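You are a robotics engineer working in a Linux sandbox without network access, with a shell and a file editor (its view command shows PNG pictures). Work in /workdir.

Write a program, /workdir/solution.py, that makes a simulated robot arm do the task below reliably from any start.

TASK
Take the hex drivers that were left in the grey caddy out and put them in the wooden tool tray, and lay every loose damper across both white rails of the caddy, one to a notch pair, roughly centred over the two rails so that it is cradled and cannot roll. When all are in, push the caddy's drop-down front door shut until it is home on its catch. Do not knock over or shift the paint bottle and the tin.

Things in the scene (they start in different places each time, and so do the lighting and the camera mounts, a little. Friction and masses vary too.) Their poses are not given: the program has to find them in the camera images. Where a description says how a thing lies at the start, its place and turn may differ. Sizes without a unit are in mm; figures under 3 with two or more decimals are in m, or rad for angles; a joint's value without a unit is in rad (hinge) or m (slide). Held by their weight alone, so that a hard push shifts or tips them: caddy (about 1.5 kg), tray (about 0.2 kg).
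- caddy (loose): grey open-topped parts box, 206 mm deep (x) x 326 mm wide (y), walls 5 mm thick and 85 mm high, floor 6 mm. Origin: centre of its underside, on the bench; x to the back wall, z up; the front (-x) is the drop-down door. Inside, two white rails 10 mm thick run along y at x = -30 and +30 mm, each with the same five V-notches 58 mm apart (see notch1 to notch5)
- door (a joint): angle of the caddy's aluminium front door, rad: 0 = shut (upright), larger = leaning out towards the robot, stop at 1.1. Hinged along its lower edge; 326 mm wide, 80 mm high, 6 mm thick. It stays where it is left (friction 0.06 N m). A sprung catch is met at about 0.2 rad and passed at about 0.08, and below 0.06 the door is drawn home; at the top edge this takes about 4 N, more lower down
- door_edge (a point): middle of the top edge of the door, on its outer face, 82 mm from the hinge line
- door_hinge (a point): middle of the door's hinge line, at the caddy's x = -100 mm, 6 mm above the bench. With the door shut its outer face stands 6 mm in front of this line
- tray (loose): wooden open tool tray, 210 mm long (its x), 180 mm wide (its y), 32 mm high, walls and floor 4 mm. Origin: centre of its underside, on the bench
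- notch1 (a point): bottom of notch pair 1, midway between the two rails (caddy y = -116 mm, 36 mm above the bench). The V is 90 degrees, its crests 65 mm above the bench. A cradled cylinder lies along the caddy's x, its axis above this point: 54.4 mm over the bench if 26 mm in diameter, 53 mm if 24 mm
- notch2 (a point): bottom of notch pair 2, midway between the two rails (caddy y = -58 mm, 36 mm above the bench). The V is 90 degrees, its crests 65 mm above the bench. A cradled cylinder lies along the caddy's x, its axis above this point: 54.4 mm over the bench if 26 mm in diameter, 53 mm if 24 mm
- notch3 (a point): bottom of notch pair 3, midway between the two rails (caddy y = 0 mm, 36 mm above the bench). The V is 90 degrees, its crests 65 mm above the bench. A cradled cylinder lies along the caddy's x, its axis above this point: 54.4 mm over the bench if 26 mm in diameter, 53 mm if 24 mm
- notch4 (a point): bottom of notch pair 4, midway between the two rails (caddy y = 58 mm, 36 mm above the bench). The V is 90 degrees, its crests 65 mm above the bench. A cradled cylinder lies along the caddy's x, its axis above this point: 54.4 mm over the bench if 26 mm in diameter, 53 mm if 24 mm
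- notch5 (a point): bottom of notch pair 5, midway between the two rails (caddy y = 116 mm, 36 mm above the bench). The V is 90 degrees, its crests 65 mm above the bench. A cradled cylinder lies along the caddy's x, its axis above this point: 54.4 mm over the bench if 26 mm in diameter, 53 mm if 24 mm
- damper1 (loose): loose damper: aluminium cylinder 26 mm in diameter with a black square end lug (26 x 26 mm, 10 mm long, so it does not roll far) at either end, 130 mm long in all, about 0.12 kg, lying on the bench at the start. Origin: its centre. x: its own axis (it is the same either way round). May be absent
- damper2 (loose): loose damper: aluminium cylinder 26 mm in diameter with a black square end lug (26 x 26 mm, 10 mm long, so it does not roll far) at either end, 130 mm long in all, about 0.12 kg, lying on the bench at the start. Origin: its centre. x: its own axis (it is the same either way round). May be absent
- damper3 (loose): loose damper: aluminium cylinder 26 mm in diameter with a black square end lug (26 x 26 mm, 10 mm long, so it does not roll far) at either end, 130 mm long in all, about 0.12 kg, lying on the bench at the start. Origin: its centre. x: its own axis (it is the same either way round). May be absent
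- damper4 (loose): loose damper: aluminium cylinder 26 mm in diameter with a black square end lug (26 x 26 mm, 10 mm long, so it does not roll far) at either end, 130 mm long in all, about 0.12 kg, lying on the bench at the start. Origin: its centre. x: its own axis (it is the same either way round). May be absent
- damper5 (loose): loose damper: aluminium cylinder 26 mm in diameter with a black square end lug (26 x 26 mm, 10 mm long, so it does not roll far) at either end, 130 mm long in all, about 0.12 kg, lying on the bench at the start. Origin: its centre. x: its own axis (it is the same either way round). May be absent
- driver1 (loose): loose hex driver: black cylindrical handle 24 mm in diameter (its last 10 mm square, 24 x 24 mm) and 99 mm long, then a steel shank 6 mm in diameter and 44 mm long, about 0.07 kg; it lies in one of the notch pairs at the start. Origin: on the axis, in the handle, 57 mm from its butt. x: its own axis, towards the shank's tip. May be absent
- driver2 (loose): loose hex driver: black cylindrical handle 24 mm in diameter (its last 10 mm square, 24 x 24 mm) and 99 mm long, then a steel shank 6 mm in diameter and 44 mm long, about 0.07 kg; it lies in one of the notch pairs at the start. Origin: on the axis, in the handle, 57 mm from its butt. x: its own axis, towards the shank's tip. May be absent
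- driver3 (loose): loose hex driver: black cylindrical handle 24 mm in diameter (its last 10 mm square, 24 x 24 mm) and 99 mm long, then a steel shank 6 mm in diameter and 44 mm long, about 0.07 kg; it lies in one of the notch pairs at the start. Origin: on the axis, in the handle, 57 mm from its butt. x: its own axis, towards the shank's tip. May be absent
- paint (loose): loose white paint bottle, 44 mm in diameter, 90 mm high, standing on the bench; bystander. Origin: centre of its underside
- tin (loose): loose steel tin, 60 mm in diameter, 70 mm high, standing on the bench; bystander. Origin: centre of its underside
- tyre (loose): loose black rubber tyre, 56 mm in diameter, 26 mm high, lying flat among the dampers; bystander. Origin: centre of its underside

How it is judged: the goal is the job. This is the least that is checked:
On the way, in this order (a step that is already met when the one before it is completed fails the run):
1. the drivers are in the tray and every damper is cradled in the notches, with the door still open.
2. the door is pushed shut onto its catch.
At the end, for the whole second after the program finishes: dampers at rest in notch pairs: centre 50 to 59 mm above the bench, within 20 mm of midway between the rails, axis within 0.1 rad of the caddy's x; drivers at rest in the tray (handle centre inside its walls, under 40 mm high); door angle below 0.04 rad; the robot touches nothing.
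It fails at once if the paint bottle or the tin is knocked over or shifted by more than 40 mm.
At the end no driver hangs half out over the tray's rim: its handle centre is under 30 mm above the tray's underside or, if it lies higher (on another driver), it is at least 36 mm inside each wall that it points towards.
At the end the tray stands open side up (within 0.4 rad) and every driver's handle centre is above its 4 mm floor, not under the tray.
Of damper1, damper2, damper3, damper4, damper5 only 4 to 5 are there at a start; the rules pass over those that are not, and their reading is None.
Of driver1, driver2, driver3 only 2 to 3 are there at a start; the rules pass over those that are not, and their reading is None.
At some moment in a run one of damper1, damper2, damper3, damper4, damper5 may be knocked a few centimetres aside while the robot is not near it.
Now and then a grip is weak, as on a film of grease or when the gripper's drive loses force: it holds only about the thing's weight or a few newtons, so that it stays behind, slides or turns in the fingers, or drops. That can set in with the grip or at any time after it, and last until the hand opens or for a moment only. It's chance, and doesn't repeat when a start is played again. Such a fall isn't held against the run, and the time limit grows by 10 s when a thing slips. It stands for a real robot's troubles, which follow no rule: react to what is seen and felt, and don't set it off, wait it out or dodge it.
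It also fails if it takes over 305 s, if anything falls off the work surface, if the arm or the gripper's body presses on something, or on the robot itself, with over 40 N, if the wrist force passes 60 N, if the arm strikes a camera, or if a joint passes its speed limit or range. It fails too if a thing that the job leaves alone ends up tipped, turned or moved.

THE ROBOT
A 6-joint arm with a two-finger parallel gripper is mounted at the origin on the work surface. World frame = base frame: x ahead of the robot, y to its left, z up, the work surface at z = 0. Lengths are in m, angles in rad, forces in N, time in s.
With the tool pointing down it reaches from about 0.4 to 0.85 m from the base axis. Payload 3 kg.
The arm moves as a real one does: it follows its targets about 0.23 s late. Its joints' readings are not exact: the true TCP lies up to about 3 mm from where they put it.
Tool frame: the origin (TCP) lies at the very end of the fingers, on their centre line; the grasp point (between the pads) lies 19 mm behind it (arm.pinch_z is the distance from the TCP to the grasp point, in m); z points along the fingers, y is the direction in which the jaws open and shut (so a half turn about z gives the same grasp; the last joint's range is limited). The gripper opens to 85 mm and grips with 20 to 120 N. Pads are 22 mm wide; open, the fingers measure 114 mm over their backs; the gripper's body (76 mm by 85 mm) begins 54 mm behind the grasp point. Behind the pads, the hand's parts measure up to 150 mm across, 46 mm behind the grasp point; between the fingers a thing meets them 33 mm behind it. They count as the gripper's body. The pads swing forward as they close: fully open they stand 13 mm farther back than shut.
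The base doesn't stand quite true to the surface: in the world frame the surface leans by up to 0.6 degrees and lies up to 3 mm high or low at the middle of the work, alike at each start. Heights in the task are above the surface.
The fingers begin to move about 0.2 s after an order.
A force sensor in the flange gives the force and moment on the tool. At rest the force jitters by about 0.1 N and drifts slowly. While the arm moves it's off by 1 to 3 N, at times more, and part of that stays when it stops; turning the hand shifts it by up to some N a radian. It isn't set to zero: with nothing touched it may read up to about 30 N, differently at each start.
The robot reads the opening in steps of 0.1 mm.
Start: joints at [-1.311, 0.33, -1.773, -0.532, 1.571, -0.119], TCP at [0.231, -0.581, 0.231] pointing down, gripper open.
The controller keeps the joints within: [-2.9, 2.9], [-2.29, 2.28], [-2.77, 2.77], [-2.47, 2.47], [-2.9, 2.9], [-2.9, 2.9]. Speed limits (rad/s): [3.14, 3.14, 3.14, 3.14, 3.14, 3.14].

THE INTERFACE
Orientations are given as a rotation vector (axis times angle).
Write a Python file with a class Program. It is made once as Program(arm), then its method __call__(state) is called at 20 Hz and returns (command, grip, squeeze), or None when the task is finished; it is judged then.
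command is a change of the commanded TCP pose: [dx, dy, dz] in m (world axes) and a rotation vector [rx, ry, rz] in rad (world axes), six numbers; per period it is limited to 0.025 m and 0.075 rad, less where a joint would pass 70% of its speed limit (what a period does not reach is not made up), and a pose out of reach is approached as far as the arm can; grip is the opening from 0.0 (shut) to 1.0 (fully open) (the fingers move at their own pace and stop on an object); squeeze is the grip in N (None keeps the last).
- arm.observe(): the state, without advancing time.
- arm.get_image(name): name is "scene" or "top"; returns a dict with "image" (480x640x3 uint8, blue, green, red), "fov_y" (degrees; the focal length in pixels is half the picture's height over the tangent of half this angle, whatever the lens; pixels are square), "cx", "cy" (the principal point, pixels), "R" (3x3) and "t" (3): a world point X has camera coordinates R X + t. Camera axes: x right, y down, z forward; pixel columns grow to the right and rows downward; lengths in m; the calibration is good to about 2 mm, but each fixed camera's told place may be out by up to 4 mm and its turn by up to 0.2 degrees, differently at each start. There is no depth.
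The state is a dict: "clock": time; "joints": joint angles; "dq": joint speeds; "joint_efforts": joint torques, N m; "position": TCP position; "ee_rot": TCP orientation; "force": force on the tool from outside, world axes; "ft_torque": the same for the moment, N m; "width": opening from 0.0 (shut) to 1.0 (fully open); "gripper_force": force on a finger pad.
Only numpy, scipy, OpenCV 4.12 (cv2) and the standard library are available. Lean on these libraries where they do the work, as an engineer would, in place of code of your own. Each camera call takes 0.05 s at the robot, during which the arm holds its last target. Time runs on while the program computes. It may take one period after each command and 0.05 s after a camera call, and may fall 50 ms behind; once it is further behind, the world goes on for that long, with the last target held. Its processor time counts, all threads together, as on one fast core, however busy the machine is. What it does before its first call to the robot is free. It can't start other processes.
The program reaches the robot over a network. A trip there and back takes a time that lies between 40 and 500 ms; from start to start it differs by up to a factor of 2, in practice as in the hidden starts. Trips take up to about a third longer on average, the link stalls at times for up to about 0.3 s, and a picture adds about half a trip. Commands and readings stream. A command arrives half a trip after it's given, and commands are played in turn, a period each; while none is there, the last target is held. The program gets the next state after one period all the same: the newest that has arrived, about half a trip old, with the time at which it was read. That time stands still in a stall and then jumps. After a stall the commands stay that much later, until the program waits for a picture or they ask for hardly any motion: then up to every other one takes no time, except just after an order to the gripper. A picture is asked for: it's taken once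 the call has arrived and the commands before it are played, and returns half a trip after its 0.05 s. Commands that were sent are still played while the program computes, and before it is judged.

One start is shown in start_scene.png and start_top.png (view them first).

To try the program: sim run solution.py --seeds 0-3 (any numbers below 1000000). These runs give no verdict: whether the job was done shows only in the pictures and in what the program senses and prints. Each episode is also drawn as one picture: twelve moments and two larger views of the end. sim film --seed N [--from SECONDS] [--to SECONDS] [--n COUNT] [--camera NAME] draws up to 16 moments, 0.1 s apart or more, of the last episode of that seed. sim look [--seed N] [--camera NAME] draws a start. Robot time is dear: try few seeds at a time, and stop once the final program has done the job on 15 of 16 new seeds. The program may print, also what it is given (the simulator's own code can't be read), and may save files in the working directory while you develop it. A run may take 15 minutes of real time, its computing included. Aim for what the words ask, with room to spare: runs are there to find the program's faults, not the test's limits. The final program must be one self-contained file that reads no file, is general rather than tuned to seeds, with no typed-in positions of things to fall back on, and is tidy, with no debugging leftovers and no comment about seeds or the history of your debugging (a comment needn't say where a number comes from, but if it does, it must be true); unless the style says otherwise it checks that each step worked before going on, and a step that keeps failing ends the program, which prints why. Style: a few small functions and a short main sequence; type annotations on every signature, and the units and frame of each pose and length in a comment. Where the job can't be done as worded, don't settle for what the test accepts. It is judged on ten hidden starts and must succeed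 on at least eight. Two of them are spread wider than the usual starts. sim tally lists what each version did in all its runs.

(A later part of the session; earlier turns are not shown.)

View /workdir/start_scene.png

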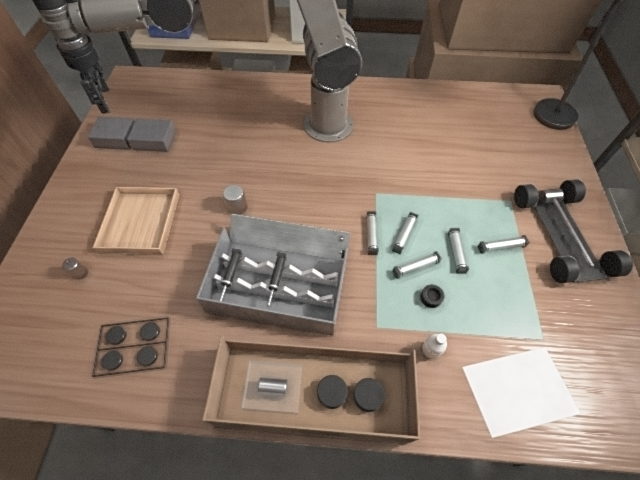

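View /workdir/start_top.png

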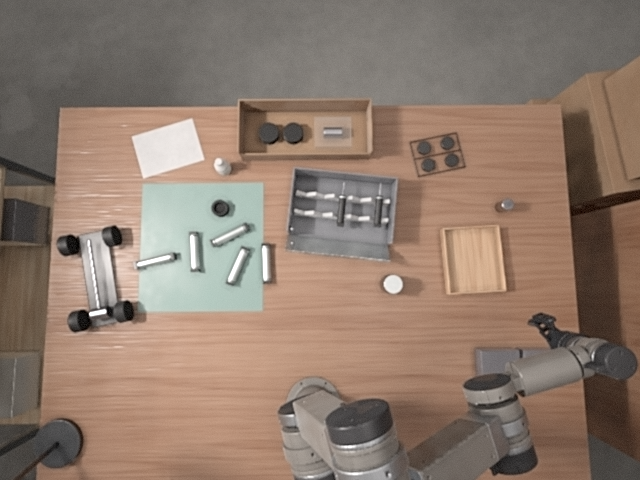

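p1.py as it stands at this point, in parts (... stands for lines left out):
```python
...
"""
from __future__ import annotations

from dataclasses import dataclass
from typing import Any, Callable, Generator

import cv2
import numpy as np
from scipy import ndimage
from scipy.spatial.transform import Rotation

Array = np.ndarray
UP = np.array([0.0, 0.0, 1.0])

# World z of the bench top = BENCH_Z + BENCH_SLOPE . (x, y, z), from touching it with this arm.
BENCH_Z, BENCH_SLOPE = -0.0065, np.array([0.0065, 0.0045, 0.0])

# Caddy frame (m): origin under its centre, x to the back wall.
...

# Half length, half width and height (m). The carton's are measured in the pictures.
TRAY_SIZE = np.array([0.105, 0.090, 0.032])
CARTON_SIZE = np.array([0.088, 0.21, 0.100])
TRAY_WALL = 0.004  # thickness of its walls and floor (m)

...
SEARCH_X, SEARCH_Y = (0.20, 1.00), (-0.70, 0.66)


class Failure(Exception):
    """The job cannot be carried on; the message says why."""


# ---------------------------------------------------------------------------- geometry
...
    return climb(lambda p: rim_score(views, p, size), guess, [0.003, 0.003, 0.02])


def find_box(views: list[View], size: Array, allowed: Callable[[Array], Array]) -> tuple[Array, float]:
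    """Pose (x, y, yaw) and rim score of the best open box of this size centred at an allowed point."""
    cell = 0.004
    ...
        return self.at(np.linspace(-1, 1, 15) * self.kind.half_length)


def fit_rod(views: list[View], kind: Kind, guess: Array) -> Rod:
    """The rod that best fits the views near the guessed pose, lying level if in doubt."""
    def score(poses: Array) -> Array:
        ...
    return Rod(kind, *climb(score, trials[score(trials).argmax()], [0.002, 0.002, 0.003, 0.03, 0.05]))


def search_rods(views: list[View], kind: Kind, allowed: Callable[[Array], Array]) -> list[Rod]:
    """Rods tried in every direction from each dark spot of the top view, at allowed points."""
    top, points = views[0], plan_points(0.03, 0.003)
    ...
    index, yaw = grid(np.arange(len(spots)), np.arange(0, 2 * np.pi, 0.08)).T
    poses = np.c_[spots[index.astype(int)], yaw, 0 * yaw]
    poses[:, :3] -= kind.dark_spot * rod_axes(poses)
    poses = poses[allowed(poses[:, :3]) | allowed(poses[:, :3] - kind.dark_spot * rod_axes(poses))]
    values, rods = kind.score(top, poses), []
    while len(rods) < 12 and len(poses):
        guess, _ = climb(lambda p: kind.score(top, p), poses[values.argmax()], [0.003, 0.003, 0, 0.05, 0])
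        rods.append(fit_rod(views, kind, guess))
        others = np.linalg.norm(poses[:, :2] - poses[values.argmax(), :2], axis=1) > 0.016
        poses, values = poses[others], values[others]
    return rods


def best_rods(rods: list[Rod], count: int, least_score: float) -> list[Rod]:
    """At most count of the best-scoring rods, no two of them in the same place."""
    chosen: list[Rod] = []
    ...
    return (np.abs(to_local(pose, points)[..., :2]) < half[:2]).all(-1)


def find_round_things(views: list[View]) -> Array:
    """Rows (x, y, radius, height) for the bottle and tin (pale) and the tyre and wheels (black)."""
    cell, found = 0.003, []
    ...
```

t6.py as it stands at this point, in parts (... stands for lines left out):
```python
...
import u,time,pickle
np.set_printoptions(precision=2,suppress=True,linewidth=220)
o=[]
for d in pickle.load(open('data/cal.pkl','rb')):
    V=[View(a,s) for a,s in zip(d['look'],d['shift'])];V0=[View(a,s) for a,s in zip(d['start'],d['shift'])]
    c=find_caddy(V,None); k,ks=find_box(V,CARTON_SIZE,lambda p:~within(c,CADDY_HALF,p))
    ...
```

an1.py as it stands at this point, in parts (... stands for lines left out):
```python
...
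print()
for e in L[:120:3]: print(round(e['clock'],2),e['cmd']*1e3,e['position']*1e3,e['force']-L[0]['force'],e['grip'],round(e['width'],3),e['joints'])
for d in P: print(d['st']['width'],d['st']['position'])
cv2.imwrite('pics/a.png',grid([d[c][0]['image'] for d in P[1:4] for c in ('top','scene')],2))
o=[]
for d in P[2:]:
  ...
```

```bash
cd /workdir; python3 - <<'E'
s=open('p1.py').read()
s=s[:s.index("def find_round_things")]
s=s.replace("CARTON_SIZE = np.array([0.088, 0.21, 0.100])","CARTON_SIZE = np.array([0.090, 0.210, 0.095])")
s=s.replace('''Array = np.ndarray
''','''Array = np.ndarray
Region = Callable[[Array], Array]  # says of each bench-frame point whether it is inside
Steps = Generator[Array, None, Any]  # yields one arm command a period
PERIOD = 0.05
''').replace("allowed: Callable[[Array], Array]","allowed: Region")
s=s.replace('''

class Failure''','''
# Upright bystanders: radius, height (m) and whether black. Tin, bottle, tyre, toy car's wheels.
ROUND_THINGS = [(0.030, 0.070, False), (0.022, 0.090, False), (0.028, 0.026, True), (0.028, 0.056, True)]

# The hand. Its outline runs (out from a pad's face, back from the fingertip) in m.
STROKE, SQUEEZE = 0.085, 20.0  # m, N; a light squeeze lets a rod give way if it meets something
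FINGER_OUTLINE = [(0.0, 0.0), (0.012, 0.0), (0.0145, 0.010), (0.0145, 0.038), (0.0325, 0.045)]
KNUCKLE = (0.069, 0.088)  # out from the centre line, back from the fingertip

# Motion. The arm is stiff (about 30 N/mm), so the hand is kept off things by planning.
TRAVEL_Z = 0.125  # TCP height that clears everything on the bench (m)
LOOKOUT = np.array([0.38, -0.02, 0.14])  # TCP position that leaves both cameras a clear view (m)
LOOKOUT_OPENING = 0.0425  # m
ROOM = 0.008  # clearance that counts as ample (m)
TRIES = 5  # attempts in a row without progress before giving up


class Failure''')
a=s.index("def fit_rod");b=s.index("def search_rods")
s=s[:a]+'''def rod_score(views: list[View], kind: Kind, poses: Array) -> Array:
    """The mean score in the views, less for poses that slope or sink into the bench."""
    slope = np.abs(poses[:, 4])
    sunk = np.maximum(kind.radius - 0.002 - poses[:, 2] + 0.04 * slope, 0)
    return np.mean([kind.score(view, poses) for view in views], axis=0) - 0.4 * slope - 50 * sunk


def slide_rod(views: list[View], kind: Kind, guess: Array) -> Rod:
    """The best-fitting rod near the guessed pose, at the same height and slope."""
    return Rod(kind, *climb(lambda p: rod_score(views, kind, p), guess, [0.002, 0.002, 0, 0.03, 0]))


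def fit_rod(views: list[View], kind: Kind, guess: Array) -> Rod:
    """The best-fitting rod along the top camera's line of sight through the guessed pose."""
    heights, rises = grid(np.arange(kind.radius, 0.105, 0.004), np.arange(-3, 4) * 0.17).T
    sight = guess[:3] - views[0].eye
    trials = np.tile(guess, (len(heights), 1))
    trials[:, :3] += np.outer((heights - guess[2]) / sight[2], sight)
    trials[:, 4] = rises
    start = trials[rod_score(views, kind, trials).argmax()]
    rod = Rod(kind, *climb(lambda p: rod_score(views, kind, p), start, [0.002, 0.002, 0.003, 0.03, 0.05]))
    if rod.pose[2] < 0.027 and abs(rod.pose[4]) < 0.1:  # lying flat: surer than the stereo height
        flat = slide_rod(views, kind, np.r_[rod.pose[:2], kind.radius, rod.pose[3], 0])
        rod = Rod(kind, flat.pose, max(flat.score, rod.score))
    return rod


def notch_rods(views: list[View], kind: Kind, caddy: Array) -> list[Rod]:
    """For each notch pair, the best-fitting rod cradled in it."""
    rods = []
    for y in NOTCH_Y:
        x, turn = grid(np.arange(-0.034, 0.035, 0.002), [0, np.pi]).T
        z = CREST_Z - 0.029 + kind.radius * np.sqrt(2)
        poses = np.c_[from_local(caddy, np.c_[x, 0 * x + y, 0 * x + z]), caddy[2] + turn, 0 * x]
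        rods.append(slide_rod(views, kind, poses[rod_score(views, kind, poses).argmax()]))
    return rods


'''+s[b:]
s=s.replace('''        guess, _ = climb(lambda p: kind.score(top, p), poses[values.argmax()], [0.003, 0.003, 0, 0.05, 0])
        rods.append(fit_rod(views, kind, guess))
        others = np.linalg.norm(poses[:, :2] - poses[values.argmax(), :2], axis=1) > 0.016
''','''        guess = poses[values.argmax()]
        rods.append(fit_rod(views, kind, slide_rod([top], kind, guess).pose))
        others = np.linalg.norm(poses[:, :2] - guess[:2], axis=1) > 0.016
''').replace("poses = poses[allowed(poses[:, :3]) | allowed(poses[:, :3] - kind.dark_spot * rod_axes(poses))]","poses = poses[allowed(poses[:, :3])]")
s=s.replace("    return rods\n\n\ndef best_rods","    return [rod for rod in rods if allowed(rod.spine()).mean() > 0.6]\n\n\ndef best_rods")
s+='''def find_round_things(views: list[View], allowed: Region) -> list[Array]:
    """Prisms for the upright bystanders, each a disc that stands out from a ring around it."""
    cell, maps = 0.003, []
    distance = np.hypot(*np.mgrid[-15:16, -15:16]) * cell
    for radius, height, black in ROUND_THINGS:
        points = plan_points(min(height - 0.005, 0.065), cell)
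        disc, ring = distance < radius - 0.002, np.abs(distance - radius - 0.009) < 0.005
        kernel = ring / ring.sum() - disc / disc.sum()
        contrast = [cv2.filter2D(v.read(0.6 * v.light if black else v.colour, points), -1, kernel) for v in views]
        maps.append(np.min(contrast, axis=0) * allowed(points))
    maps, things = np.array(maps), []
    while maps.max() > 0.2:
        shape, row, col = np.unravel_index(maps.argmax(), maps.shape)
        things.append(prism(np.r_[points[row, col, :2], 0], (0, 0), *ROUND_THINGS[shape][1::-1]))
        maps[:, np.linalg.norm(points - points[row, col], axis=2) < 0.046] = 0
    return things


def changed_since(before: View, now: View) -> Region:
    """Where the top view has changed, give or take a few pixels."""
    light = now.light - before.light
    change = np.abs(light - np.median(light)) + 0.5 * np.abs(now.colour - before.colour)
    mask = cv2.dilate(cv2.morphologyEx((change > 0.15).astype(np.uint8), cv2.MORPH_OPEN, np.ones((2, 2))),
                      np.ones((7, 7)))
    return lambda points: now.read(mask, points) > 0


def retreat(opening: Any) -> Array:
    """How far (m) the fingertips stand behind the TCP at this opening (m)."""
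    return 0.0572 - np.sqrt(0.0575**2 - (opening / 2 - 0.0055) ** 2)


def finger_shift(view: View, empty: View, position: Array, turn: Rotation, opening: float) -> tuple[Array, float]:
    """Pixel offset of the fingers from where the calibration puts them, and the match (0 to 1).

    The fingers hide the wood's redness; empty is the same view without the hand.
    """
    zoom, half = 4, 24
    corner = view.pixels(position).round() - half
    model, tips = np.zeros((2 * half * zoom,) * 2, np.uint8), []
    for side in (-1, 1):
        finger = grid([-0.011, 0.011], side * (opening / 2 + np.array([0, 0.012])),
                      -retreat(opening) - np.array([0.005, 0.06]))
        outline = view.pixels(position + turn.apply(finger)) - corner
        cv2.fillConvexPoly(model, cv2.convexHull((outline * zoom * 16).astype(np.int32)), 255, shift=4)
        tips.append(outline[::2].mean(0))
    model = ndimage.gaussian_filter(model / 255, 2 * zoom)
    uv = grid(np.arange(2 * half), np.arange(2 * half))
    uv = uv[np.linalg.norm(uv[:, None] - np.array(tips), axis=2).min(1) < 10]
    col, row = (uv + corner).astype(int).T
    wood, lost = empty.red[row, col], empty.red[row, col] - view.red[row, col]

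    def match(shifts: Array) -> Array:
        at = (uv - shifts[:, None]) * zoom
        hidden = wood * ndimage.map_coordinates(model, [at[..., 1], at[..., 0]], order=1)
        return unit(hidden - hidden.mean(1, keepdims=True)) @ unit(lost - lost.mean())

    trials = grid(np.arange(-5.0, 6), np.arange(-5.0, 6))
    return climb(match, trials[match(trials).argmax()], [0.5, 0.5])


# ------------------------------------------------------------------------------- scene

def prism(pose: Array, half: Any, top: float, rounding: float = 0.0) -> Array:
    """An upright obstacle: pose (x, y, yaw), half sizes, height and added radius (m)."""
    return np.r_[pose[:3], half[:2], top, rounding]


def part(pose: Array, centre: Any, half: Any, top: float) -> Array:
    """A prism at centre (x, y in m) in the frame of the thing at pose."""
    return prism(np.r_[from_local(pose, [*centre, 0])[:2], pose[2]], half, top)


def walls(pose: Array, half: Array, top: float, thickness: float) -> list[Array]:
    """The +x, +y, -y and -x walls of an open box."""
    (x, y), t = half[:2], thickness / 2
    return [part(pose, (x - t, 0), (t, y), top), part(pose, (0, y - t), (x, t), top),
            part(pose, (0, t - y), (x, t), top), part(pose, (t - x, 0), (t, y), top)]


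def rod_prism(rod: Rod) -> Array:
    top = rod.spine()[:, 2].max() + rod.kind.radius
    return prism(rod.pose[[0, 1, 3]], (rod.kind.half_length, rod.kind.radius), top)


def clearance(points: Array, prisms: list[Array]) -> Array:
    """Distance (m) from each point to the nearest prism, negative inside one."""
    least = np.full(points.shape[:-1], 0.05)
    flat = points.reshape(-1, 3)
    low, high = flat.min(0) - 0.02, flat.max(0) + 0.02
    for p in prisms:
        if np.linalg.norm(p[:2] - p[:2].clip(low[:2], high[:2])) < np.hypot(*p[3:5]) + p[6]:
            local = to_local(p, points)
            x, y = np.abs(local[..., 0]) - p[3], np.abs(local[..., 1]) - p[4]
            aside = np.hypot(x.clip(0), y.clip(0)) + np.maximum(x, y).clip(max=0) - p[6]
            least = np.minimum(least, np.maximum(aside, local[..., 2] - p[5]))
    return least


class Scene:
    """Where everything is. The views are (top, scene), taken with the hand at the lookout."""

    def __init__(self, views: list[View], empty: list[View]) -> None:
        """Find everything; empty are views with the arm out of the way."""
        self.first = self.views = views
        self.caddy = find_caddy(views, None)
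        carton, score = find_box(views, CARTON_SIZE, lambda p: ~within(self.caddy, CADDY_HALF, p))
        self.fixed = [prism(carton, CARTON_SIZE, CARTON_SIZE[2] + 0.005)] if score > 0.2 else []
        taken = self.fixed + [prism(self.caddy, CADDY_HALF, CADDY_Z)]

        def free(points: Array) -> Array:
            return clearance(points * [1, 1, 0], taken) > 0.008

        self.tray, score = find_box(views, TRAY_SIZE, free)
        if score < 0.2:
            raise Failure("the tray cannot be made out in the pictures")
        drivers = best_rods(notch_rods(views, DRIVER, self.caddy), 3, 0.2)
        dampers = best_rods(search_rods(views, DAMPER, free), 5, 0.48)
        if len(drivers) < 2 or len(dampers) < 4:
            raise Failure(f"only {len(drivers)} drivers and {len(dampers)} dampers can be made out")
        self.rods, self.counts = drivers + dampers, {DRIVER: len(drivers), DAMPER: len(dampers)}
        taken += [rod_prism(rod) for rod in dampers] + self.caddy_parts()
        self.fixed += find_round_things(empty, free)

    def update(self, views: list[View]) -> None:
        """Find the loose things again: where they were, in the notches, or where the view has changed."""
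        self.views, self.caddy = views, find_caddy(views, self.caddy)
        self.tray, _ = fit_box(views, TRAY_SIZE, self.tray)
        changed, rods = changed_since(self.first[0], views[0]), []
        for kind, count in self.counts.items():
            found = [slide_rod(views, kind, rod.pose) for rod in self.rods if rod.kind is kind]
            found += notch_rods(views, kind, self.caddy) + search_rods(views, kind, changed)
            rods += best_rods(found, count, 0.2)
        self.rods = rods

    def caddy_parts(self) -> list[Array]:
        edge = door_edge(self.caddy[3])
        depth = (HINGE_X - edge[0]) / 2
        return [*walls(self.caddy, CADDY_HALF, CADDY_Z, 0.005)[:3],
                part(self.caddy, (0, 0), CADDY_HALF, 0.003),
                part(self.caddy, (HINGE_X - depth, 0), (depth, CADDY_HALF[1]), edge[2] + 0.005),
                *(part(self.caddy, (x, 0), (0.005, 0.145), CREST_Z) for x in (-RAIL_X, RAIL_X))]

    def obstacles(self, but: Rod | None = None) -> list[Array]:
        return [*self.fixed, *self.caddy_parts(), *walls(self.tray, TRAY_SIZE, TRAY_SIZE[2], TRAY_WALL),
                *(rod_prism(rod) for rod in self.rods if rod is not but)]

    def is_home(self, rod: Rod) -> bool:
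        """Whether a driver lies inside the tray, or a damper is cradled and centred."""
        if rod.kind is DRIVER:
            return bool(within(self.tray, TRAY_SIZE, rod.spine()).all() and rod.at(-0.022)[2] < 0.027)
        x, y, z = to_local(self.caddy, rod.pose[:3])
        return bool(abs(x) < 0.014 and np.abs(y - NOTCH_Y).min() < 0.006 and abs(z - CRADLE_Z) < 0.011
                    and abs(np.sin(rod.pose[3] - self.caddy[2])) < 0.08 and abs(rod.pose[4]) < 0.1)

    def strays(self) -> list[Rod]:
        """The rods to deal with next: drivers go before dampers."""
        strays = [rod for rod in self.rods if not self.is_home(rod)]
        return [rod for rod in strays if rod.kind is DRIVER] or strays

    def homes(self, kind: Kind) -> Array:
        """Poses at which to let go of a rod, a few mm above its seat; the first are preferred."""
        if kind is DAMPER:
            frame, local = self.caddy, grid([0], NOTCH_Y, [CRADLE_Z + 0.004], [0])
        else:
            z = TRAY_WALL + kind.radius + 0.005
            frame, local = self.tray, np.r_[grid([0], [-0.048, 0, 0.048, -0.036, 0.036, -0.02, 0.02], [z], [0]),
                                            grid(np.linspace(-0.064, 0.064, 9), [0], [z], [np.pi / 2])]
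        return np.c_[from_local(frame, local[:, :3]), frame[2] + local[:, 3], np.zeros(len(local))]


# ---------------------------------------------------------------------------- planning

@dataclass
class Grasp:
    """A hand pose around a rod."""
    position: Array  # TCP (m)
    turn: Rotation  # tool frame to world frame
    opening: float  # of the jaws while they are clear of the rod (m)
    along: float  # from the rod's middle to the jaws, along the tool's x (m)
    depth: float  # from the rod's axis to the TCP, along the tool's z (m)
    room: float  # least clearance of the hand (m)
    merit: float


def hand_turn(yaw: Any, rise: Any = 0.0, tilt: Any = 0.0) -> Rotation:
    """The hand pointing down with its x at this yaw and climb angle, then tilted about that x."""
    return Rotation.from_euler("ZYX", np.stack(np.broadcast_arrays(yaw, -rise, np.pi + tilt), -1))


def facing(poses: Array) -> Array:
    """+1 for rods whose own direction suits the wrist's range, -1 where the reverse does."""
    return np.where(np.cos(poses[..., 3] - np.arctan2(poses[..., 1], poses[..., 0]) / 2) >= 0, 1, -1)


def hand_points(openings: Array) -> Array:
    """Points (m, tool frame) on the outside of the hand, a set for each opening (m)."""
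    outline = np.array(FINGER_OUTLINE) + (openings[:, None, None] / 2) * [1, 0]
    outline = np.concatenate([outline, np.broadcast_to(KNUCKLE, (len(openings), 1, 2))], axis=1)
    knots = [0, 0.5, 1, 2, 2.33, 2.67, 3, 3.33, 3.67, 4, 4.17, 4.33, 4.5, 4.67, 4.83, 5]
    y, back = np.moveaxis(interpolate.interp1d(range(6), outline, axis=1)(knots), -1, 0)
    z, half_width = -back - retreat(openings)[:, None], np.where(back > 0.04, 0.015, 0.011)
    links = [np.stack([sx * half_width, sy * y, z], -1) for sx in (-1, 0, 1) for sy in (-1, 1)]
    body = grid([-0.038, 0.038], np.linspace(-0.04, 0.04, 5), [-0.073])
    return np.concatenate([*links, np.broadcast_to(body, (len(openings), *body.shape))], axis=1)


def reachable(positions: Array, turns: Rotation) -> Array:
    """Whether the elbow and the next joint stay in range; link lengths (m) fitted to the arm's readings."""
    tool = turns.apply(UP)
    wrist = positions - 0.2269 * tool
    distance = np.hypot(wrist[..., 0], wrist[..., 1])
    base = np.arctan2(wrist[..., 1], wrist[..., 0]) - np.arcsin(0.0742 / distance)
    forearm = np.arctan2(-tool[..., 2], tool[..., 0] * np.cos(base) + tool[..., 1] * np.sin(base))
    out = np.sqrt(distance**2 - 0.0742**2) - 0.232 * np.sin(forearm)
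    up = wrist[..., 2] - 0.2755 - 0.232 * np.cos(forearm)
    elbow = np.arccos(np.clip((out**2 + up**2 - 0.3619**2 - 0.3148**2) / (2 * 0.3619 * 0.3148), -1, 1))
    shoulder = np.arctan2(out, up) - np.arctan2(0.3148 * np.sin(elbow), 0.3619 + 0.3148 * np.cos(elbow))
    return (elbow > 0.25) & (elbow < 2.75) & (np.abs(forearm - shoulder - elbow) < 2.44)


def best_grasp(kind: Kind, poses: Array, options: Array, cost: Array, prisms: list[Array]) -> Grasp:
    """The roomiest of the options, less their cost (m).

    Rows of options are (along, depth, tilt, gap at one pad, gap at the other) for the rods at poses.
    """
    along, depth, tilt, gap_a, gap_b = options.T
    sign = facing(poses)
    turns = hand_turn(poses[:, 3] + np.pi * (sign < 0), (sign * poses[:, 4]).clip(-0.6, 0.6), tilt)
    positions = poses[:, :3] + turns.apply(np.c_[along, (gap_a - gap_b) / 2, depth])
    openings = 2 * kind.radius + gap_a + gap_b
    room = np.full(len(options), ROOM)
    for opening in (openings, np.full_like(openings, 2 * kind.radius)):
        points = positions[:, None] + hand_points(opening) @ turns.as_matrix().transpose(0, 2, 1)
        room = np.minimum(room, clearance(points, prisms).min(1))
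        room = np.minimum(room, 2.5 * points[..., 2].min(1) - 0.001)  # the bench's height is known best
    above = positions * [1, 1, 0] + TRAVEL_Z * UP
    room[~(reachable(positions, turns) & reachable(above, turns))] = -1
    merit = room - cost - 0.006 * np.abs(tilt)
    k = merit.argmax()
    return Grasp(positions[k], turns[k], openings[k], along[k], depth[k], room[k], merit[k])


def plan_pick(scene: Scene, rod: Rod, rng: np.random.Generator) -> Grasp:
    """The safest grasp on a rod; rng breaks near ties, so that a retry differs."""
    prisms, raised = scene.obstacles(rod), rod.pose[2] > 0.03
    gaps = [(g, g) for g in (0.003, 0.005, 0.008, 0.011)]
    if not raised:  # closing off centre drags the rod away from an obstacle
        gaps += [pair[::way] for pair in ((0.005, 0.015), (0.005, 0.035)) for way in (1, -1)]
    offset, depth, tilt, pair = grid(np.arange(-3, 4) * (0.011 if rod.kind is DAMPER else 0.007),
                                     [0.014, 0.009] if raised else [0.009, 0.005],
                                     [0, -0.12, 0.12, -0.3, 0.3], range(len(gaps))).T
    gap = np.array(gaps)[pair.astype(int)]
    cost = (0.09 * np.abs(offset) - 0.4 * depth + 0.06 * np.abs(gap[:, 0] - gap[:, 1])
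            + 0.7 * np.maximum(ROOM - gap.min(1), 0) - 0.05 * gap.min(1) + rng.uniform(0, 0.0004, len(gap)))
    options = np.c_[facing(rod.pose) * rod.kind.balance + offset, depth, tilt, gap]
    return best_grasp(rod.kind, np.tile(rod.pose, (len(options), 1)), options, cost, prisms)


def plan_place(scene: Scene, rod: Rod, held: Grasp) -> Grasp:
    """Where and how to let go of a rod that is held like this."""
    others = [other for other in scene.rods if other is not rod]
    homes = np.array([home for home in scene.homes(rod.kind)
                      if clearance(Rod(rod.kind, home).spine(), [*map(rod_prism, others)]).min() > 0.022])
    if not len(homes):
        raise Failure(f"there is no free place for a {rod.kind.name}")
    index, tilt = grid(range(len(homes)), [0, -0.12, 0.12, -0.24, 0.24, -0.36, 0.36]).T
    options = np.tile([held.along, held.depth, 0, 0.004, 0.004], (len(index), 1))
    options[:, 2] = tilt
    cost = 0.004 * np.sqrt(index)
    return best_grasp(rod.kind, homes[index.astype(int)], options, cost, scene.obstacles(rod))


def plan_push(scene: Scene, overtravel: float) -> tuple[Array, Rotation]:
    """TCP positions (m) that follow the door's top edge home with the side of the shut fingers."""
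    angles = np.linspace(scene.caddy[3], 0, 8)
    path = door_edge(angles) - [0.011, 0, 0.018]  # half a pad's width away, the tips below the edge
    path[:, 0] += overtravel
    path = np.r_[[path[0] - [0.012 + overtravel, 0, 0]], path]
    turn, prisms = hand_turn(scene.caddy[2]), scene.fixed + [rod_prism(rod) for rod in scene.rods]
    hand, ranked = turn.apply(hand_points(np.zeros(1))[0]), []
    for y in np.linspace(-0.12, 0.12, 13):
        positions = from_local(scene.caddy, path + [0, y, 0])
        room = min(clearance(positions[:, None] + hand, prisms).min(), 0.015)
        if room > 0 and reachable(positions, turn).all():
            ranked.append((room - 0.05 * abs(y), positions))
    if not ranked:
        raise Failure("the hand cannot get in front of the door")
    return max(ranked, key=lambda entry: entry[0])[1], turn


# ------------------------------------------------------------------------------ motion

class Robot:
    """The commanded pose and the moves built on it."""

    def __init__(self, arm: Any) -> None:
        self.arm, self.state = arm, arm.observe()
        self.position, self.turn = self.measured()  # commanded TCP (m) and tool orientation
        self.opening = STROKE  # commanded (m)
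        self.shifts = np.zeros((2, 2))  # of the top and scene cameras (pixels)

    def measured(self) -> tuple[Array, Rotation]:
        return to_bench(self.state["position"]), Rotation.from_rotvec(self.state["ee_rot"])

    def width(self) -> float:
        """The measured opening (m)."""
        return self.state["width"] * STROKE

    def shots(self) -> list[list[dict[str, Any]]]:
        return [[self.arm.get_image(name) for _ in range(2)] for name in ("top", "scene")]

    def views(self, shots: list[list[dict[str, Any]]]) -> list[View]:
        return [View(*camera) for camera in zip(shots, self.shifts)]

    def step(self, position: Array, turn: Rotation) -> Array:
        """The command that takes the commanded pose to this one."""
        command = np.r_[to_world(position) - to_world(self.position), (turn * self.turn.inv()).as_rotvec()]
        self.position, self.turn = position, turn
        return command

    def wait(self, seconds: float, until: Callable[[], bool] = lambda: False) -> Steps:
        for _ in range(round(seconds / PERIOD)):
            if until():
                return
            yield np.zeros(6)

    def move(self, position: Array, turn: Rotation | None = None, speed: float = 0.35,
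             stop: Callable[[], bool] = lambda: False) -> Steps:
        """Move straight at up to speed (m/s), easing in and out. Returns False if stopped."""
        start, first = self.position, self.turn
        spin = np.zeros(3) if turn is None else (turn * first.inv()).as_rotvec()
        periods = max(np.linalg.norm(position - start) / speed, np.linalg.norm(spin) / 1.1) / PERIOD
        pace = np.convolve(np.ones(int(periods) + 1), np.ones(2 + int(20 * speed)))
        for share in np.cumsum(pace) / pace.sum():
            if stop():
                return False
            yield self.step(start + share * (position - start), Rotation.from_rotvec(share * spin) * first)
        return True

    def settle(self) -> Steps:
        """Wait for the arm to arrive, and make up any part of a command that it dropped."""
        position, turn = self.position, self.turn

        def arrived() -> bool:
            at, facing_now = self.measured()
            return np.linalg.norm(at - position) < 0.0016 and (facing_now * turn.inv()).magnitude() < 0.008

        for _ in range(3):
            yield from self.wait(2.0, arrived)
            if arrived():
                return
            self.position, self.turn = self.measured()
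            yield from self.move(position, turn, 0.05)
        raise Failure("the arm does not reach its commanded pose")

    def feel(self, position: Array, speed: float, limit: float) -> Steps:
        """Move until the force changes by limit (N), then back off. Returns True if it got there."""
        start, rest = self.position, self.state["force"]

        def touched() -> bool:
            return np.linalg.norm(self.state["force"] - rest) > limit

        if (yield from self.move(position, speed=speed, stop=touched)):
            yield from self.wait(1.5, lambda: touched() or np.linalg.norm(self.measured()[0] - position) < 0.0016)
        if not touched():
            return True
        back = self.measured()[0] + 0.003 * unit(start - position) - self.position
        yield self.step(self.position + back * min(1, 0.024 / np.linalg.norm(back)), self.turn)
        yield from self.wait(0.5)
        return False

    def rise(self, speed: float = 0.2) -> Steps:
        yield from self.move(np.r_[self.position[:2], max(TRAVEL_Z, self.position[2])], speed=speed)

    def set_jaws(self, opening: float) -> Steps:
        """Order an opening (m) and wait until the fingers reach it or bear on something."""
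        self.opening = opening
        yield from self.wait(1.5, lambda: abs(self.width() - opening) < 0.001
                             or (opening == 0 and self.state["gripper_force"] > SQUEEZE / 2))
        yield from self.wait(0.2)

    def holds(self, kind: Kind) -> bool:
        return abs(self.width() - 2 * kind.radius) < 0.008


# --------------------------------------------------------------------------------- job

def calibrate(robot: Robot) -> Steps:
    """Correct both cameras against the fingers. Returns views without the arm in the way."""
    empty, fits = robot.shots(), []
    robot.opening = LOOKOUT_OPENING
    yield from robot.move(LOOKOUT + [0, -0.28, 0.04], hand_turn(-np.pi / 2))
    for lean in (0.9, -0.9):  # mirrored, so that an error in the fingers' length cancels
        yield from robot.move(LOOKOUT + [0, 0.02, 0.01], Rotation.from_rotvec([lean, 0, 0]) * hand_turn(-np.pi / 2))
        yield from robot.settle()
        pairs = zip(robot.views(robot.shots()), robot.views(empty))
        robot.state = robot.arm.observe()
        fits.append([np.append(*finger_shift(*pair, *robot.measured(), robot.width())) for pair in pairs])
    fits = np.array(fits)  # pose, camera, (u, v, match)
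    trusted = fits[..., 2:] > 0.75
    if not trusted.any(0).all():
        raise Failure("the fingers cannot be made out in the pictures")
    robot.shifts = (fits[..., :2] * trusted).sum(0) / trusted.sum(0)
    return robot.views(empty)


def look(robot: Robot) -> Steps:
    """Go to the lookout and return fresh views."""
    yield from robot.rise()
    robot.opening = LOOKOUT_OPENING
    yield from robot.move(LOOKOUT, hand_turn(0.0))
    yield from robot.settle()
    return robot.views(robot.shots())


def still_there(robot: Robot, scene: Scene, rod: Rod, grasp: Grasp) -> Steps:
    """Come close to a rod without hiding it from the scene camera, and see that it has not moved."""
    away = unit((rod.pose[:3] - scene.views[1].eye) * [1, 1, 0])
    post = np.r_[grasp.position[:2], TRAVEL_Z + 0.02] + 0.05 * away
    post[:2] *= max(1, LOOKOUT[0] / np.hypot(*post[:2]))
    yield from robot.move(post, grasp.turn)
    before = slide_rod(scene.views[1:], rod.kind, rod.pose)
    now = slide_rod([View([robot.arm.get_image("scene")], robot.shifts[1])], rod.kind, before.pose)
    return now.score > before.score - 0.45 and np.linalg.norm(now.spine() - before.spine(), axis=1).max() < 0.008


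def pick(robot: Robot, rod: Rod, grasp: Grasp) -> Steps:
    """Grip the rod and lift it. Returns what went wrong, if anything."""
    yield from robot.move(np.r_[grasp.position[:2], TRAVEL_Z], grasp.turn)
    yield from robot.move(grasp.position + (grasp.depth + rod.kind.radius + 0.008) * UP, speed=0.12)
    yield from robot.settle()
    sure = grasp.room > 0.003 and abs(rod.pose[4]) < 0.1
    if not (yield from robot.feel(grasp.position, 0.03 if sure else 0.005, 6.0)):
        return "the fingers were blocked on the way down"
    yield from robot.set_jaws(0.0)
    if not robot.holds(rod.kind):
        yield from robot.set_jaws(max(grasp.opening, robot.width() + 0.006))
        return "the fingers did not close on it"
    yield from robot.rise(0.12)
    return None


def set_down(robot: Robot, kind: Kind, place: Grasp) -> Steps:
    """Lower the held rod and let go. Returns False, still holding it, if it is blocked high up."""
    yield from robot.settle()
    arrived = yield from robot.feel(place.position + 0.02 * UP, 0.08, 14.0)
    if arrived and robot.holds(kind):
        arrived = yield from robot.feel(place.position, 0.025, 12.0)
    if not arrived and robot.position[2] > place.position[2] + 0.018:
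        return False
    yield from robot.set_jaws(place.opening)
    return True


def carry(robot: Robot, scene: Scene, kind: Kind, grasp: Grasp, place: Grasp) -> Steps:
    """Take the held rod to its place. Returns what went wrong, if anything.

    Over the caddy it travels square to the rails and midway between them, so that
    a rod that drops there falls into the notches.
    """
    stops = [(place.position, place.turn)]
    start, end = to_local(scene.caddy, grasp.position), to_local(scene.caddy, place.position)
    gate = CADDY_HALF[1] + 0.05
    if kind is DAMPER and abs(start[1]) > gate:
        stops.insert(0, (from_local(scene.caddy, [end[0], np.sign(start[1]) * gate, 0]), place.turn))
    elif kind is DRIVER and abs(start[1]) < CADDY_HALF[1] < gate < abs(end[1]):
        stops.insert(0, (from_local(scene.caddy, [start[0], np.sign(end[1]) * gate, 0]), grasp.turn))
    for position, turn in stops:
        if not (yield from robot.move(np.r_[position[:2], TRAVEL_Z], turn, 0.25, lambda: not robot.holds(kind))):
            return "it slipped out of the fingers"
    if (yield from set_down(robot, kind, place)):
        return None
    yield from robot.rise()
    yield from robot.move(np.r_[grasp.position[:2], TRAVEL_Z], grasp.turn, 0.25)
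    if not (yield from set_down(robot, kind, replace(grasp, position=grasp.position + 0.004 * UP))):
        yield from robot.set_jaws(grasp.opening)
    return "it was blocked on the way down, and was taken back"


def move_one(robot: Robot, scene: Scene, rng: np.random.Generator, recheck: bool) -> Steps:
    """Take the stray rod that is easiest to grip to its place. Returns what went wrong, if anything."""
    def urgency(plan: tuple[Rod, Grasp]) -> float:
        rod, grasp = plan  # the uppermost first, then the one with the least way to go
        goal = scene.tray if rod.kind is DRIVER else scene.caddy
        return grasp.merit + 0.1 * round(rod.pose[2], 2) - 0.01 * np.linalg.norm(rod.pose[:2] - goal[:2])

    plans = [(rod, plan_pick(scene, rod, rng)) for rod in scene.strays()]
    plans = [plan for plan in plans if plan[1].room > -0.003]
    if not plans:
        return f"there is no room to grip a {scene.strays()[0].kind.name}"
    rod, grasp = max(plans, key=urgency)
    place = plan_place(scene, rod, grasp)
    if place.room < 0:
        return f"there is no room to set a {rod.kind.name} down"
    robot.opening = grasp.opening
    if recheck and rod.kind is DAMPER and not (yield from still_there(robot, scene, rod, grasp)):
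        return "a damper seems to have moved"
    trouble = (yield from pick(robot, rod, grasp)) or (yield from carry(robot, scene, rod.kind, grasp, place))
    return trouble and f"{rod.kind.name}: {trouble}"


def shut_door(robot: Robot, scene: Scene, overtravel: float) -> Steps:
    """Push the door home, overtravel (m) past its shut position. Returns what went wrong, if anything."""
    path, turn = plan_push(scene, overtravel)
    robot.opening = 0.0
    yield from robot.move(np.r_[path[0, :2], TRAVEL_Z], turn)
    yield from robot.move(path[0], speed=0.08)
    yield from robot.settle()
    rest = robot.state["force"]
    for position in path[1:]:
        pushed = yield from robot.move(position, speed=0.025,
                                       stop=lambda: np.linalg.norm(robot.state["force"] - rest) > 12)
        if not pushed:
            break
    yield from robot.wait(0.6)
    yield from robot.move(robot.position - turn.apply([0.015, 0, 0]), speed=0.05)
    return None if pushed else "the door resisted"


def run(robot: Robot) -> Steps:
    """Look, do the next thing, and look again, until a look shows the job done."""
    empty = yield from calibrate(robot)
    scene = Scene((yield from look(robot)), empty)
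    rng, most_home, setbacks, trouble = np.random.default_rng(0), 0, 0, None
    while setbacks < TRIES:
        if scene.strays():
            trouble = yield from move_one(robot, scene, rng, recheck=trouble is None)
        elif len(scene.rods) < sum(scene.counts.values()):
            trouble = "a driver or a damper is nowhere to be seen"
        elif scene.caddy[3] > 0.07:
            trouble = yield from shut_door(robot, scene, 0.002 * setbacks - 0.001)
        else:
            print("Done: the drivers are in the tray, the dampers are cradled and the door is shut.")
            return
        if trouble:
            print(f"{robot.state['clock']:.0f} s: {trouble}")
        scene.update((yield from look(robot)))
        home = sum(map(scene.is_home, scene.rods))
        setbacks, most_home = (0, home) if home > most_home else (setbacks + 1, most_home)
    raise Failure(f"no progress in {TRIES} tries; {trouble or 'things do not stay where they are put'}")


class Program:
    """Plays the job one command a period."""

    def __init__(self, arm: Any) -> None:
        self.robot = Robot(arm)
        self.steps = run(self.robot)

    def __call__(self, state: dict[str, Any]) -> tuple[Array, float, float] | None:
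        self.robot.state = state
        try:
            return next(self.steps), self.robot.opening / STROKE, SQUEEZE
        except Failure as failure:
            print(f"Gave up: {failure}.")
        except StopIteration:
            pass
        return None
'''
s=s.replace("import dataclass","import dataclass, replace").replace("from scipy import ndimage","from scipy import interpolate, ndimage")
open('solution.py','w').write(s)
E
cat > t7.py <<'E'
from solution import *
from t3 import draw
import t3,solution; t3.DAMPER=DAMPER
import u,time,pickle
np.set_printoptions(precision=2,suppress=True,linewidth=220)
o=[];rng=np.random.default_rng(0)
def g(G): return f"[room {G.room*1e3:.1f} al {G.along*1e3:.0f} d {G.depth*1e3:.0f} op {G.opening*1e3:.0f} tilt {np.arccos(-G.turn.apply(UP)[2]):.2f}]"
for d in pickle.load(open('data/cal.pkl','rb')):
    V=[View(a,s) for a,s in zip(d['look'],d['shift'])];V0=[View(a,s) for a,s in zip(d['start'],d['shift'])]
    t0=time.process_time();S=Scene(V,V0);t1=time.process_time();S.update(V);t2=time.process_time()
    G=[plan_pick(S,r,rng) for r in S.rods];t3_=time.process_time()
    free=lambda p:clearance(p*[1,1,0],[S.fixed[0],prism(S.caddy,CADDY_HALF,.085)])>.008
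    print(list(S.counts.values()),np.array([r.score for r in best_rods(search_rods(V,DAMPER,free),7,-1)]),np.diff([t0,t1,t2,t3_]),'push',plan_push(S,0)[0][0],'place',g(plan_place(S,S.rods[0],G[0])));print('    ',*map(g,G))
    im=list(draw(zip(V,[a[0]['image'] for a in d['look']]),S.caddy,S.tray,S.fixed[0],S.rods,1))[0]
    for x,y,_,_,_,h,r in S.fixed[1:]: cv2.circle(im,tuple(V[0].pixels(np.array([x,y,h*.8])).round().astype(int).tolist()),int(r*330),{.07:(255,0,0),.09:(255,0,255),.026:(0,255,255),.056:(255,255,0)}[h])
    o.append(im[90:340,70:540])
cv2.imwrite('pics/a.png',u.grid(o,4))
E
OMP_NUM_THREADS=1 python3 t7.py
```

View /workdir/pics/a.png

```text
[2, 4] [1.1  1.06 1.04 1.04 0.2  0.17 0.09] [1.23 0.18 0.08] push [ 0.46 -0.14  0.05] place [room 7.5 al -17 d 14 op 32 tilt 0.00]
     [room 8.0 al -17 d 14 op 46 tilt 0.00] [room 7.8 al -17 d 14 op 46 tilt 0.00] [room -7.1 al 11 d 5 op 42 tilt 0.12] [room 8.0 al 0 d 9 op 48 tilt 0.00] [room 8.0 al 22 d 9 op 42 tilt 0.00] [room 8.0 al 0 d 9 op 48 tilt 0.00]
[3, 5] [1.03 0.95 0.82 0.75 0.67 0.44 0.31] [1.21 0.15 0.11] push [ 0.45 -0.1   0.05] place [room 7.5 al -10 d 14 op 32 tilt 0.00]
     [room 8.0 al -10 d 14 op 46 tilt 0.00] [room 8.0 al -17 d 14 op 46 tilt 0.00] [room 8.0 al -10 d 14 op 40 tilt 0.30] [room 8.0 al 0 d 9 op 48 tilt 0.00] [room 8.0 al 0 d 9 op 48 tilt 0.00] [room 8.0 al 0 d 9 op 48 tilt 0.00] [room 8.0 al 0 d 9 op 48 tilt 0.00] [room 8.0 al 0 d 9 op 48 tilt 0.00]
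[3, 5] [1.13 1.11 1.07 0.98 0.95 0.33 0.26] [1.17 0.14 0.11] push [ 0.4  -0.09  0.06] place [room 7.5 al -17 d 14 op 32 tilt 0.00]
     [room 8.0 al -17 d 14 op 46 tilt 0.00] [room 6.2 al -17 d 14 op 40 tilt 0.30] [room 8.0 al -17 d 14 op 46 tilt 0.00] [room 8.0 al 0 d 9 op 48 tilt 0.00] [room 7.8 al 33 d 9 op 32 tilt 0.00] [room 6.0 al 33 d 9 op 32 tilt 0.00] [room 8.0 al 0 d 9 op 48 tilt 0.00] [room 8.0 al 0 d 9 op 48 tilt 0.00]
[2, 4] [1.05 0.99 0.99 0.97 0.31 0.19 0.18] [1.13 0.14 0.08] push [ 0.44 -0.09  0.04] place [room 7.5 al -10 d 14 op 32 tilt 0.00]
     [room 8.0 al -10 d 14 op 40 tilt 0.30] [room 8.0 al -17 d 14 op 46 tilt 0.00] [room 8.0 al 0 d 9 op 48 tilt 0.00] [room 8.0 al 0 d 9 op 42 tilt 0.00] [room 8.0 al 0 d 9 op 48 tilt 0.00] [room 8.0 al 0 d 9 op 48 tilt 0.00]
[2, 4] [0.89 0.89 0.88 0.82 0.19 0.18 0.17] [1.14 0.15 0.08] push [ 0.43 -0.02  0.04] place [room 7.5 al -17 d 14 op 32 tilt 0.00]
     [room 8.0 al -17 d 14 op 40 tilt 0.00] [room 8.0 al -10 d 14 op 46 tilt 0.00] [room 8.0 al 0 d 9 op 48 tilt 0.00] [room 8.0 al 0 d 9 op 48 tilt 0.00] [room 8.0 al 0 d 9 op 48 tilt 0.00] [room 8.0 al 0 d 9 op 42 tilt 0.00]
[2, 5] [0.94 0.89 0.86 0.6  0.59 0.17 0.16] [1.19 0.15 0.08] push [ 0.47 -0.17  0.04] place [room 7.5 al -17 d 14 op 32 tilt 0.00]
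     [room 8.0 al -17 d 14 op 46 tilt nan] [room 8.0 al -17 d 14 op 40 tilt 0.00] [room 8.0 al 0 d 9 op 42 tilt 0.00] [room 8.0 al 0 d 9 op 48 tilt 0.00] [room 8.0 al 0 d 9 op 42 tilt 0.00] [room 8.0 al 0 d 9 op 48 tilt 0.00] [room 8.0 al 0 d 9 op 48 tilt 0.00]
[3, 5] [1.14 1.08 0.91 0.87 0.82 0.38 0.28] [1.14 0.15 0.1 ] push [ 0.46 -0.15  0.06] place [room 7.5 al -17 d 14 op 32 tilt 0.00]
     [room 8.0 al -17 d 14 op 40 tilt 0.30] [room 8.0 al -17 d 14 op 46 tilt 0.00] [room 8.0 al -17 d 14 op 46 tilt 0.00] [room 8.0 al 0 d 9 op 48 tilt 0.00] [room 8.0 al 0 d 9 op 48 tilt 0.00] [room 8.0 al 0 d 9 op 48 tilt 0.00] [room 8.0 al 0 d 9 op 48 tilt 0.00] [room 8.0 al 0 d 9 op 48 tilt 0.00]
[2, 4] [1.14 1.07 0.92 0.57 0.24 0.17 0.16] [1.15 0.14 0.09] push [ 0.43 -0.03  0.04] place [room 7.5 al -17 d 14 op 32 tilt 0.00]
     [room 8.0 al -17 d 14 op 40 tilt 0.00] [room 8.0 al -17 d 14 op 46 tilt 0.00] [room 8.0 al 0 d 9 op 48 tilt 0.00] [room 8.0 al 0 d 9 op 48 tilt 0.00] [room -2.6 al 33 d 5 op 42 tilt 0.30] [room 8.0 al 0 d 9 op 48 tilt nan]
[3, 4] [1.14 1.09 1.07 1.07 0.4  0.3  0.21] [1.16 0.15 0.1 ] push [ 0.47 -0.04  0.06] place [room 7.5 al -17 d 14 op 32 tilt 0.00]
     [room 8.0 al -17 d 14 op 46 tilt 0.00] [room 8.0 al -10 d 14 op 40 tilt 0.00] [room 8.0 al -10 d 14 op 40 tilt 0.30] [room 8.0 al 0 d 9 op 48 tilt 0.00] [room 8.0 al 0 d 9 op 42 tilt 0.00] [room 8.0 al 0 d 9 op 48 tilt 0.00] [room 8.0 al 0 d 9 op 48 tilt 0.00]
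[2, 5] [1.13 1.   0.94 0.83 0.79 0.18 0.08] [1.15 0.14 0.12] push [ 0.46 -0.02  0.06] place [room 7.5 al -17 d 14 op 32 tilt 0.00]
     [room 8.0 al -17 d 14 op 46 tilt 0.00] [room 6.9 al -3 d 14 op 40 tilt 0.30] [room 5.2 al -11 d 5 op 42 tilt 0.12] [room 8.0 al 0 d 9 op 48 tilt 0.00] [room 8.0 al 0 d 9 op 48 tilt 0.00] [room 8.0 al 0 d 9 op 48 tilt 0.00] [room 8.0 al 0 d 9 op 48 tilt 0.00]
[3, 5] [1.1  1.03 1.03 0.96 0.87 0.3  0.18] [1.15 0.14 0.12] push [ 0.43 -0.08  0.05] place [room 7.5 al -17 d 14 op 32 tilt 0.00]
     [room 8.0 al -17 d 14 op 46 tilt 0.00] [room 6.8 al -3 d 14 op 40 tilt 0.30] [room 8.0 al -17 d 14 op 46 tilt 0.00] [room -0.5 al -22 d 5 op 48 tilt 0.30] [room 8.0 al 0 d 9 op 48 tilt 0.00] [room 8.0 al 0 d 9 op 48 tilt 0.00] [room 8.0 al 0 d 9 op 48 tilt 0.00] [room 7.0 al 22 d 9 op 48 tilt 0.00]
[2, 5] [1.23 0.97 0.95 0.95 0.92 0.28 0.24] [1.22 0.15 0.1 ] push [ 0.41 -0.05  0.04] place [room 7.5 al -17 d 14 op 32 tilt 0.00]
     [room 8.0 al -17 d 14 op 40 tilt 0.00] [room 8.0 al -10 d 14 op 46 tilt 0.00] [room 8.0 al 0 d 9 op 48 tilt 0.00] [room 8.0 al -33 d 9 op 48 tilt 0.00] [room 8.0 al 0 d 9 op 42 tilt 0.00] [room 8.0 al 0 d 9 op 42 tilt 0.00] [room 8.0 al 0 d 9 op 48 tilt 0.00]
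[2, 5] [1.29 1.08 1.04 1.02 0.91 0.31 0.18] [1.22 0.16 0.1 ] push [ 0.39 -0.1   0.04] place [room 7.5 al -17 d 14 op 32 tilt 0.00]
     [room 8.0 al -17 d 14 op 46 tilt 0.00] [room 8.0 al -3 d 14 op 40 tilt 0.30] [room 8.0 al 0 d 9 op 48 tilt 0.00] [room 8.0 al 0 d 9 op 48 tilt 0.00] [room 7.0 al 33 d 9 op 48 tilt 0.00] [room 8.0 al 0 d 9 op 48 tilt 0.00] [room 8.0 al 0 d 9 op 48 tilt 0.00]
[3, 5] [1.19 1.13 0.95 0.9  0.87 0.27 0.19] [1.21 0.15 0.13] push [ 0.45 -0.03  0.04] place [room 7.5 al -17 d 14 op 32 tilt 0.00]
     [room 8.0 al -17 d 14 op 40 tilt 0.30] [room 8.0 al -10 d 14 op 46 tilt 0.00] [room 8.0 al -17 d 14 op 46 tilt 0.00] [room 8.0 al 0 d 9 op 42 tilt 0.00] [room 7.0 al -11 d 9 op 48 tilt nan] [room 8.0 al 0 d 9 op 42 tilt 0.00] [room 8.0 al 0 d 9 op 48 tilt 0.00] [room 7.0 al 11 d 9 op 42 tilt 0.00]
[2, 5] [1.06 0.99 0.9  0.85 0.8  0.38 0.31] [1.18 0.15 0.09] push [ 0.45 -0.17  0.05] place [room 7.5 al -17 d 14 op 32 tilt 0.00]
     [room 8.0 al -17 d 14 op 40 tilt 0.30] [room 8.0 al -17 d 14 op 46 tilt 0.00] [room 8.0 al 0 d 9 op 42 tilt 0.00] [room 8.0 al 0 d 9 op 48 tilt 0.00] [room 8.0 al 0 d 9 op 48 tilt 0.00] [room 8.0 al 0 d 9 op 48 tilt nan] [room 8.0 al 0 d 9 op 48 tilt 0.00]
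[3, 5] [0.99 0.88 0.78 0.73 0.71 0.11 0.06] [1.15 0.15 0.1 ] push [ 0.45 -0.1   0.05] place [room 7.5 al -17 d 14 op 32 tilt 0.00]
     [room 8.0 al -17 d 14 op 40 tilt 0.00] [room 8.0 al -17 d 14 op 40 tilt 0.00] [room 8.0 al -10 d 14 op 40 tilt 0.30] [room 8.0 al 0 d 9 op 48 tilt 0.00] [room 8.0 al 0 d 9 op 48 tilt 0.00] [room 8.0 al 0 d 9 op 48 tilt 0.00] [room 8.0 al 0 d 9 op 48 tilt 0.00] [room 8.0 al 0 d 9 op 48 tilt 0.00]
/workdir/t7.py:7: RuntimeWarning: invalid value encountered in arccos
  def g(G): return f"[room {G.room*1e3:.1f} al {G.along*1e3:.0f} d {G.depth*1e3:.0f} op {G.opening*1e3:.0f} tilt {np.arccos(-G.turn.apply(UP)[2]):.2f}]"
```

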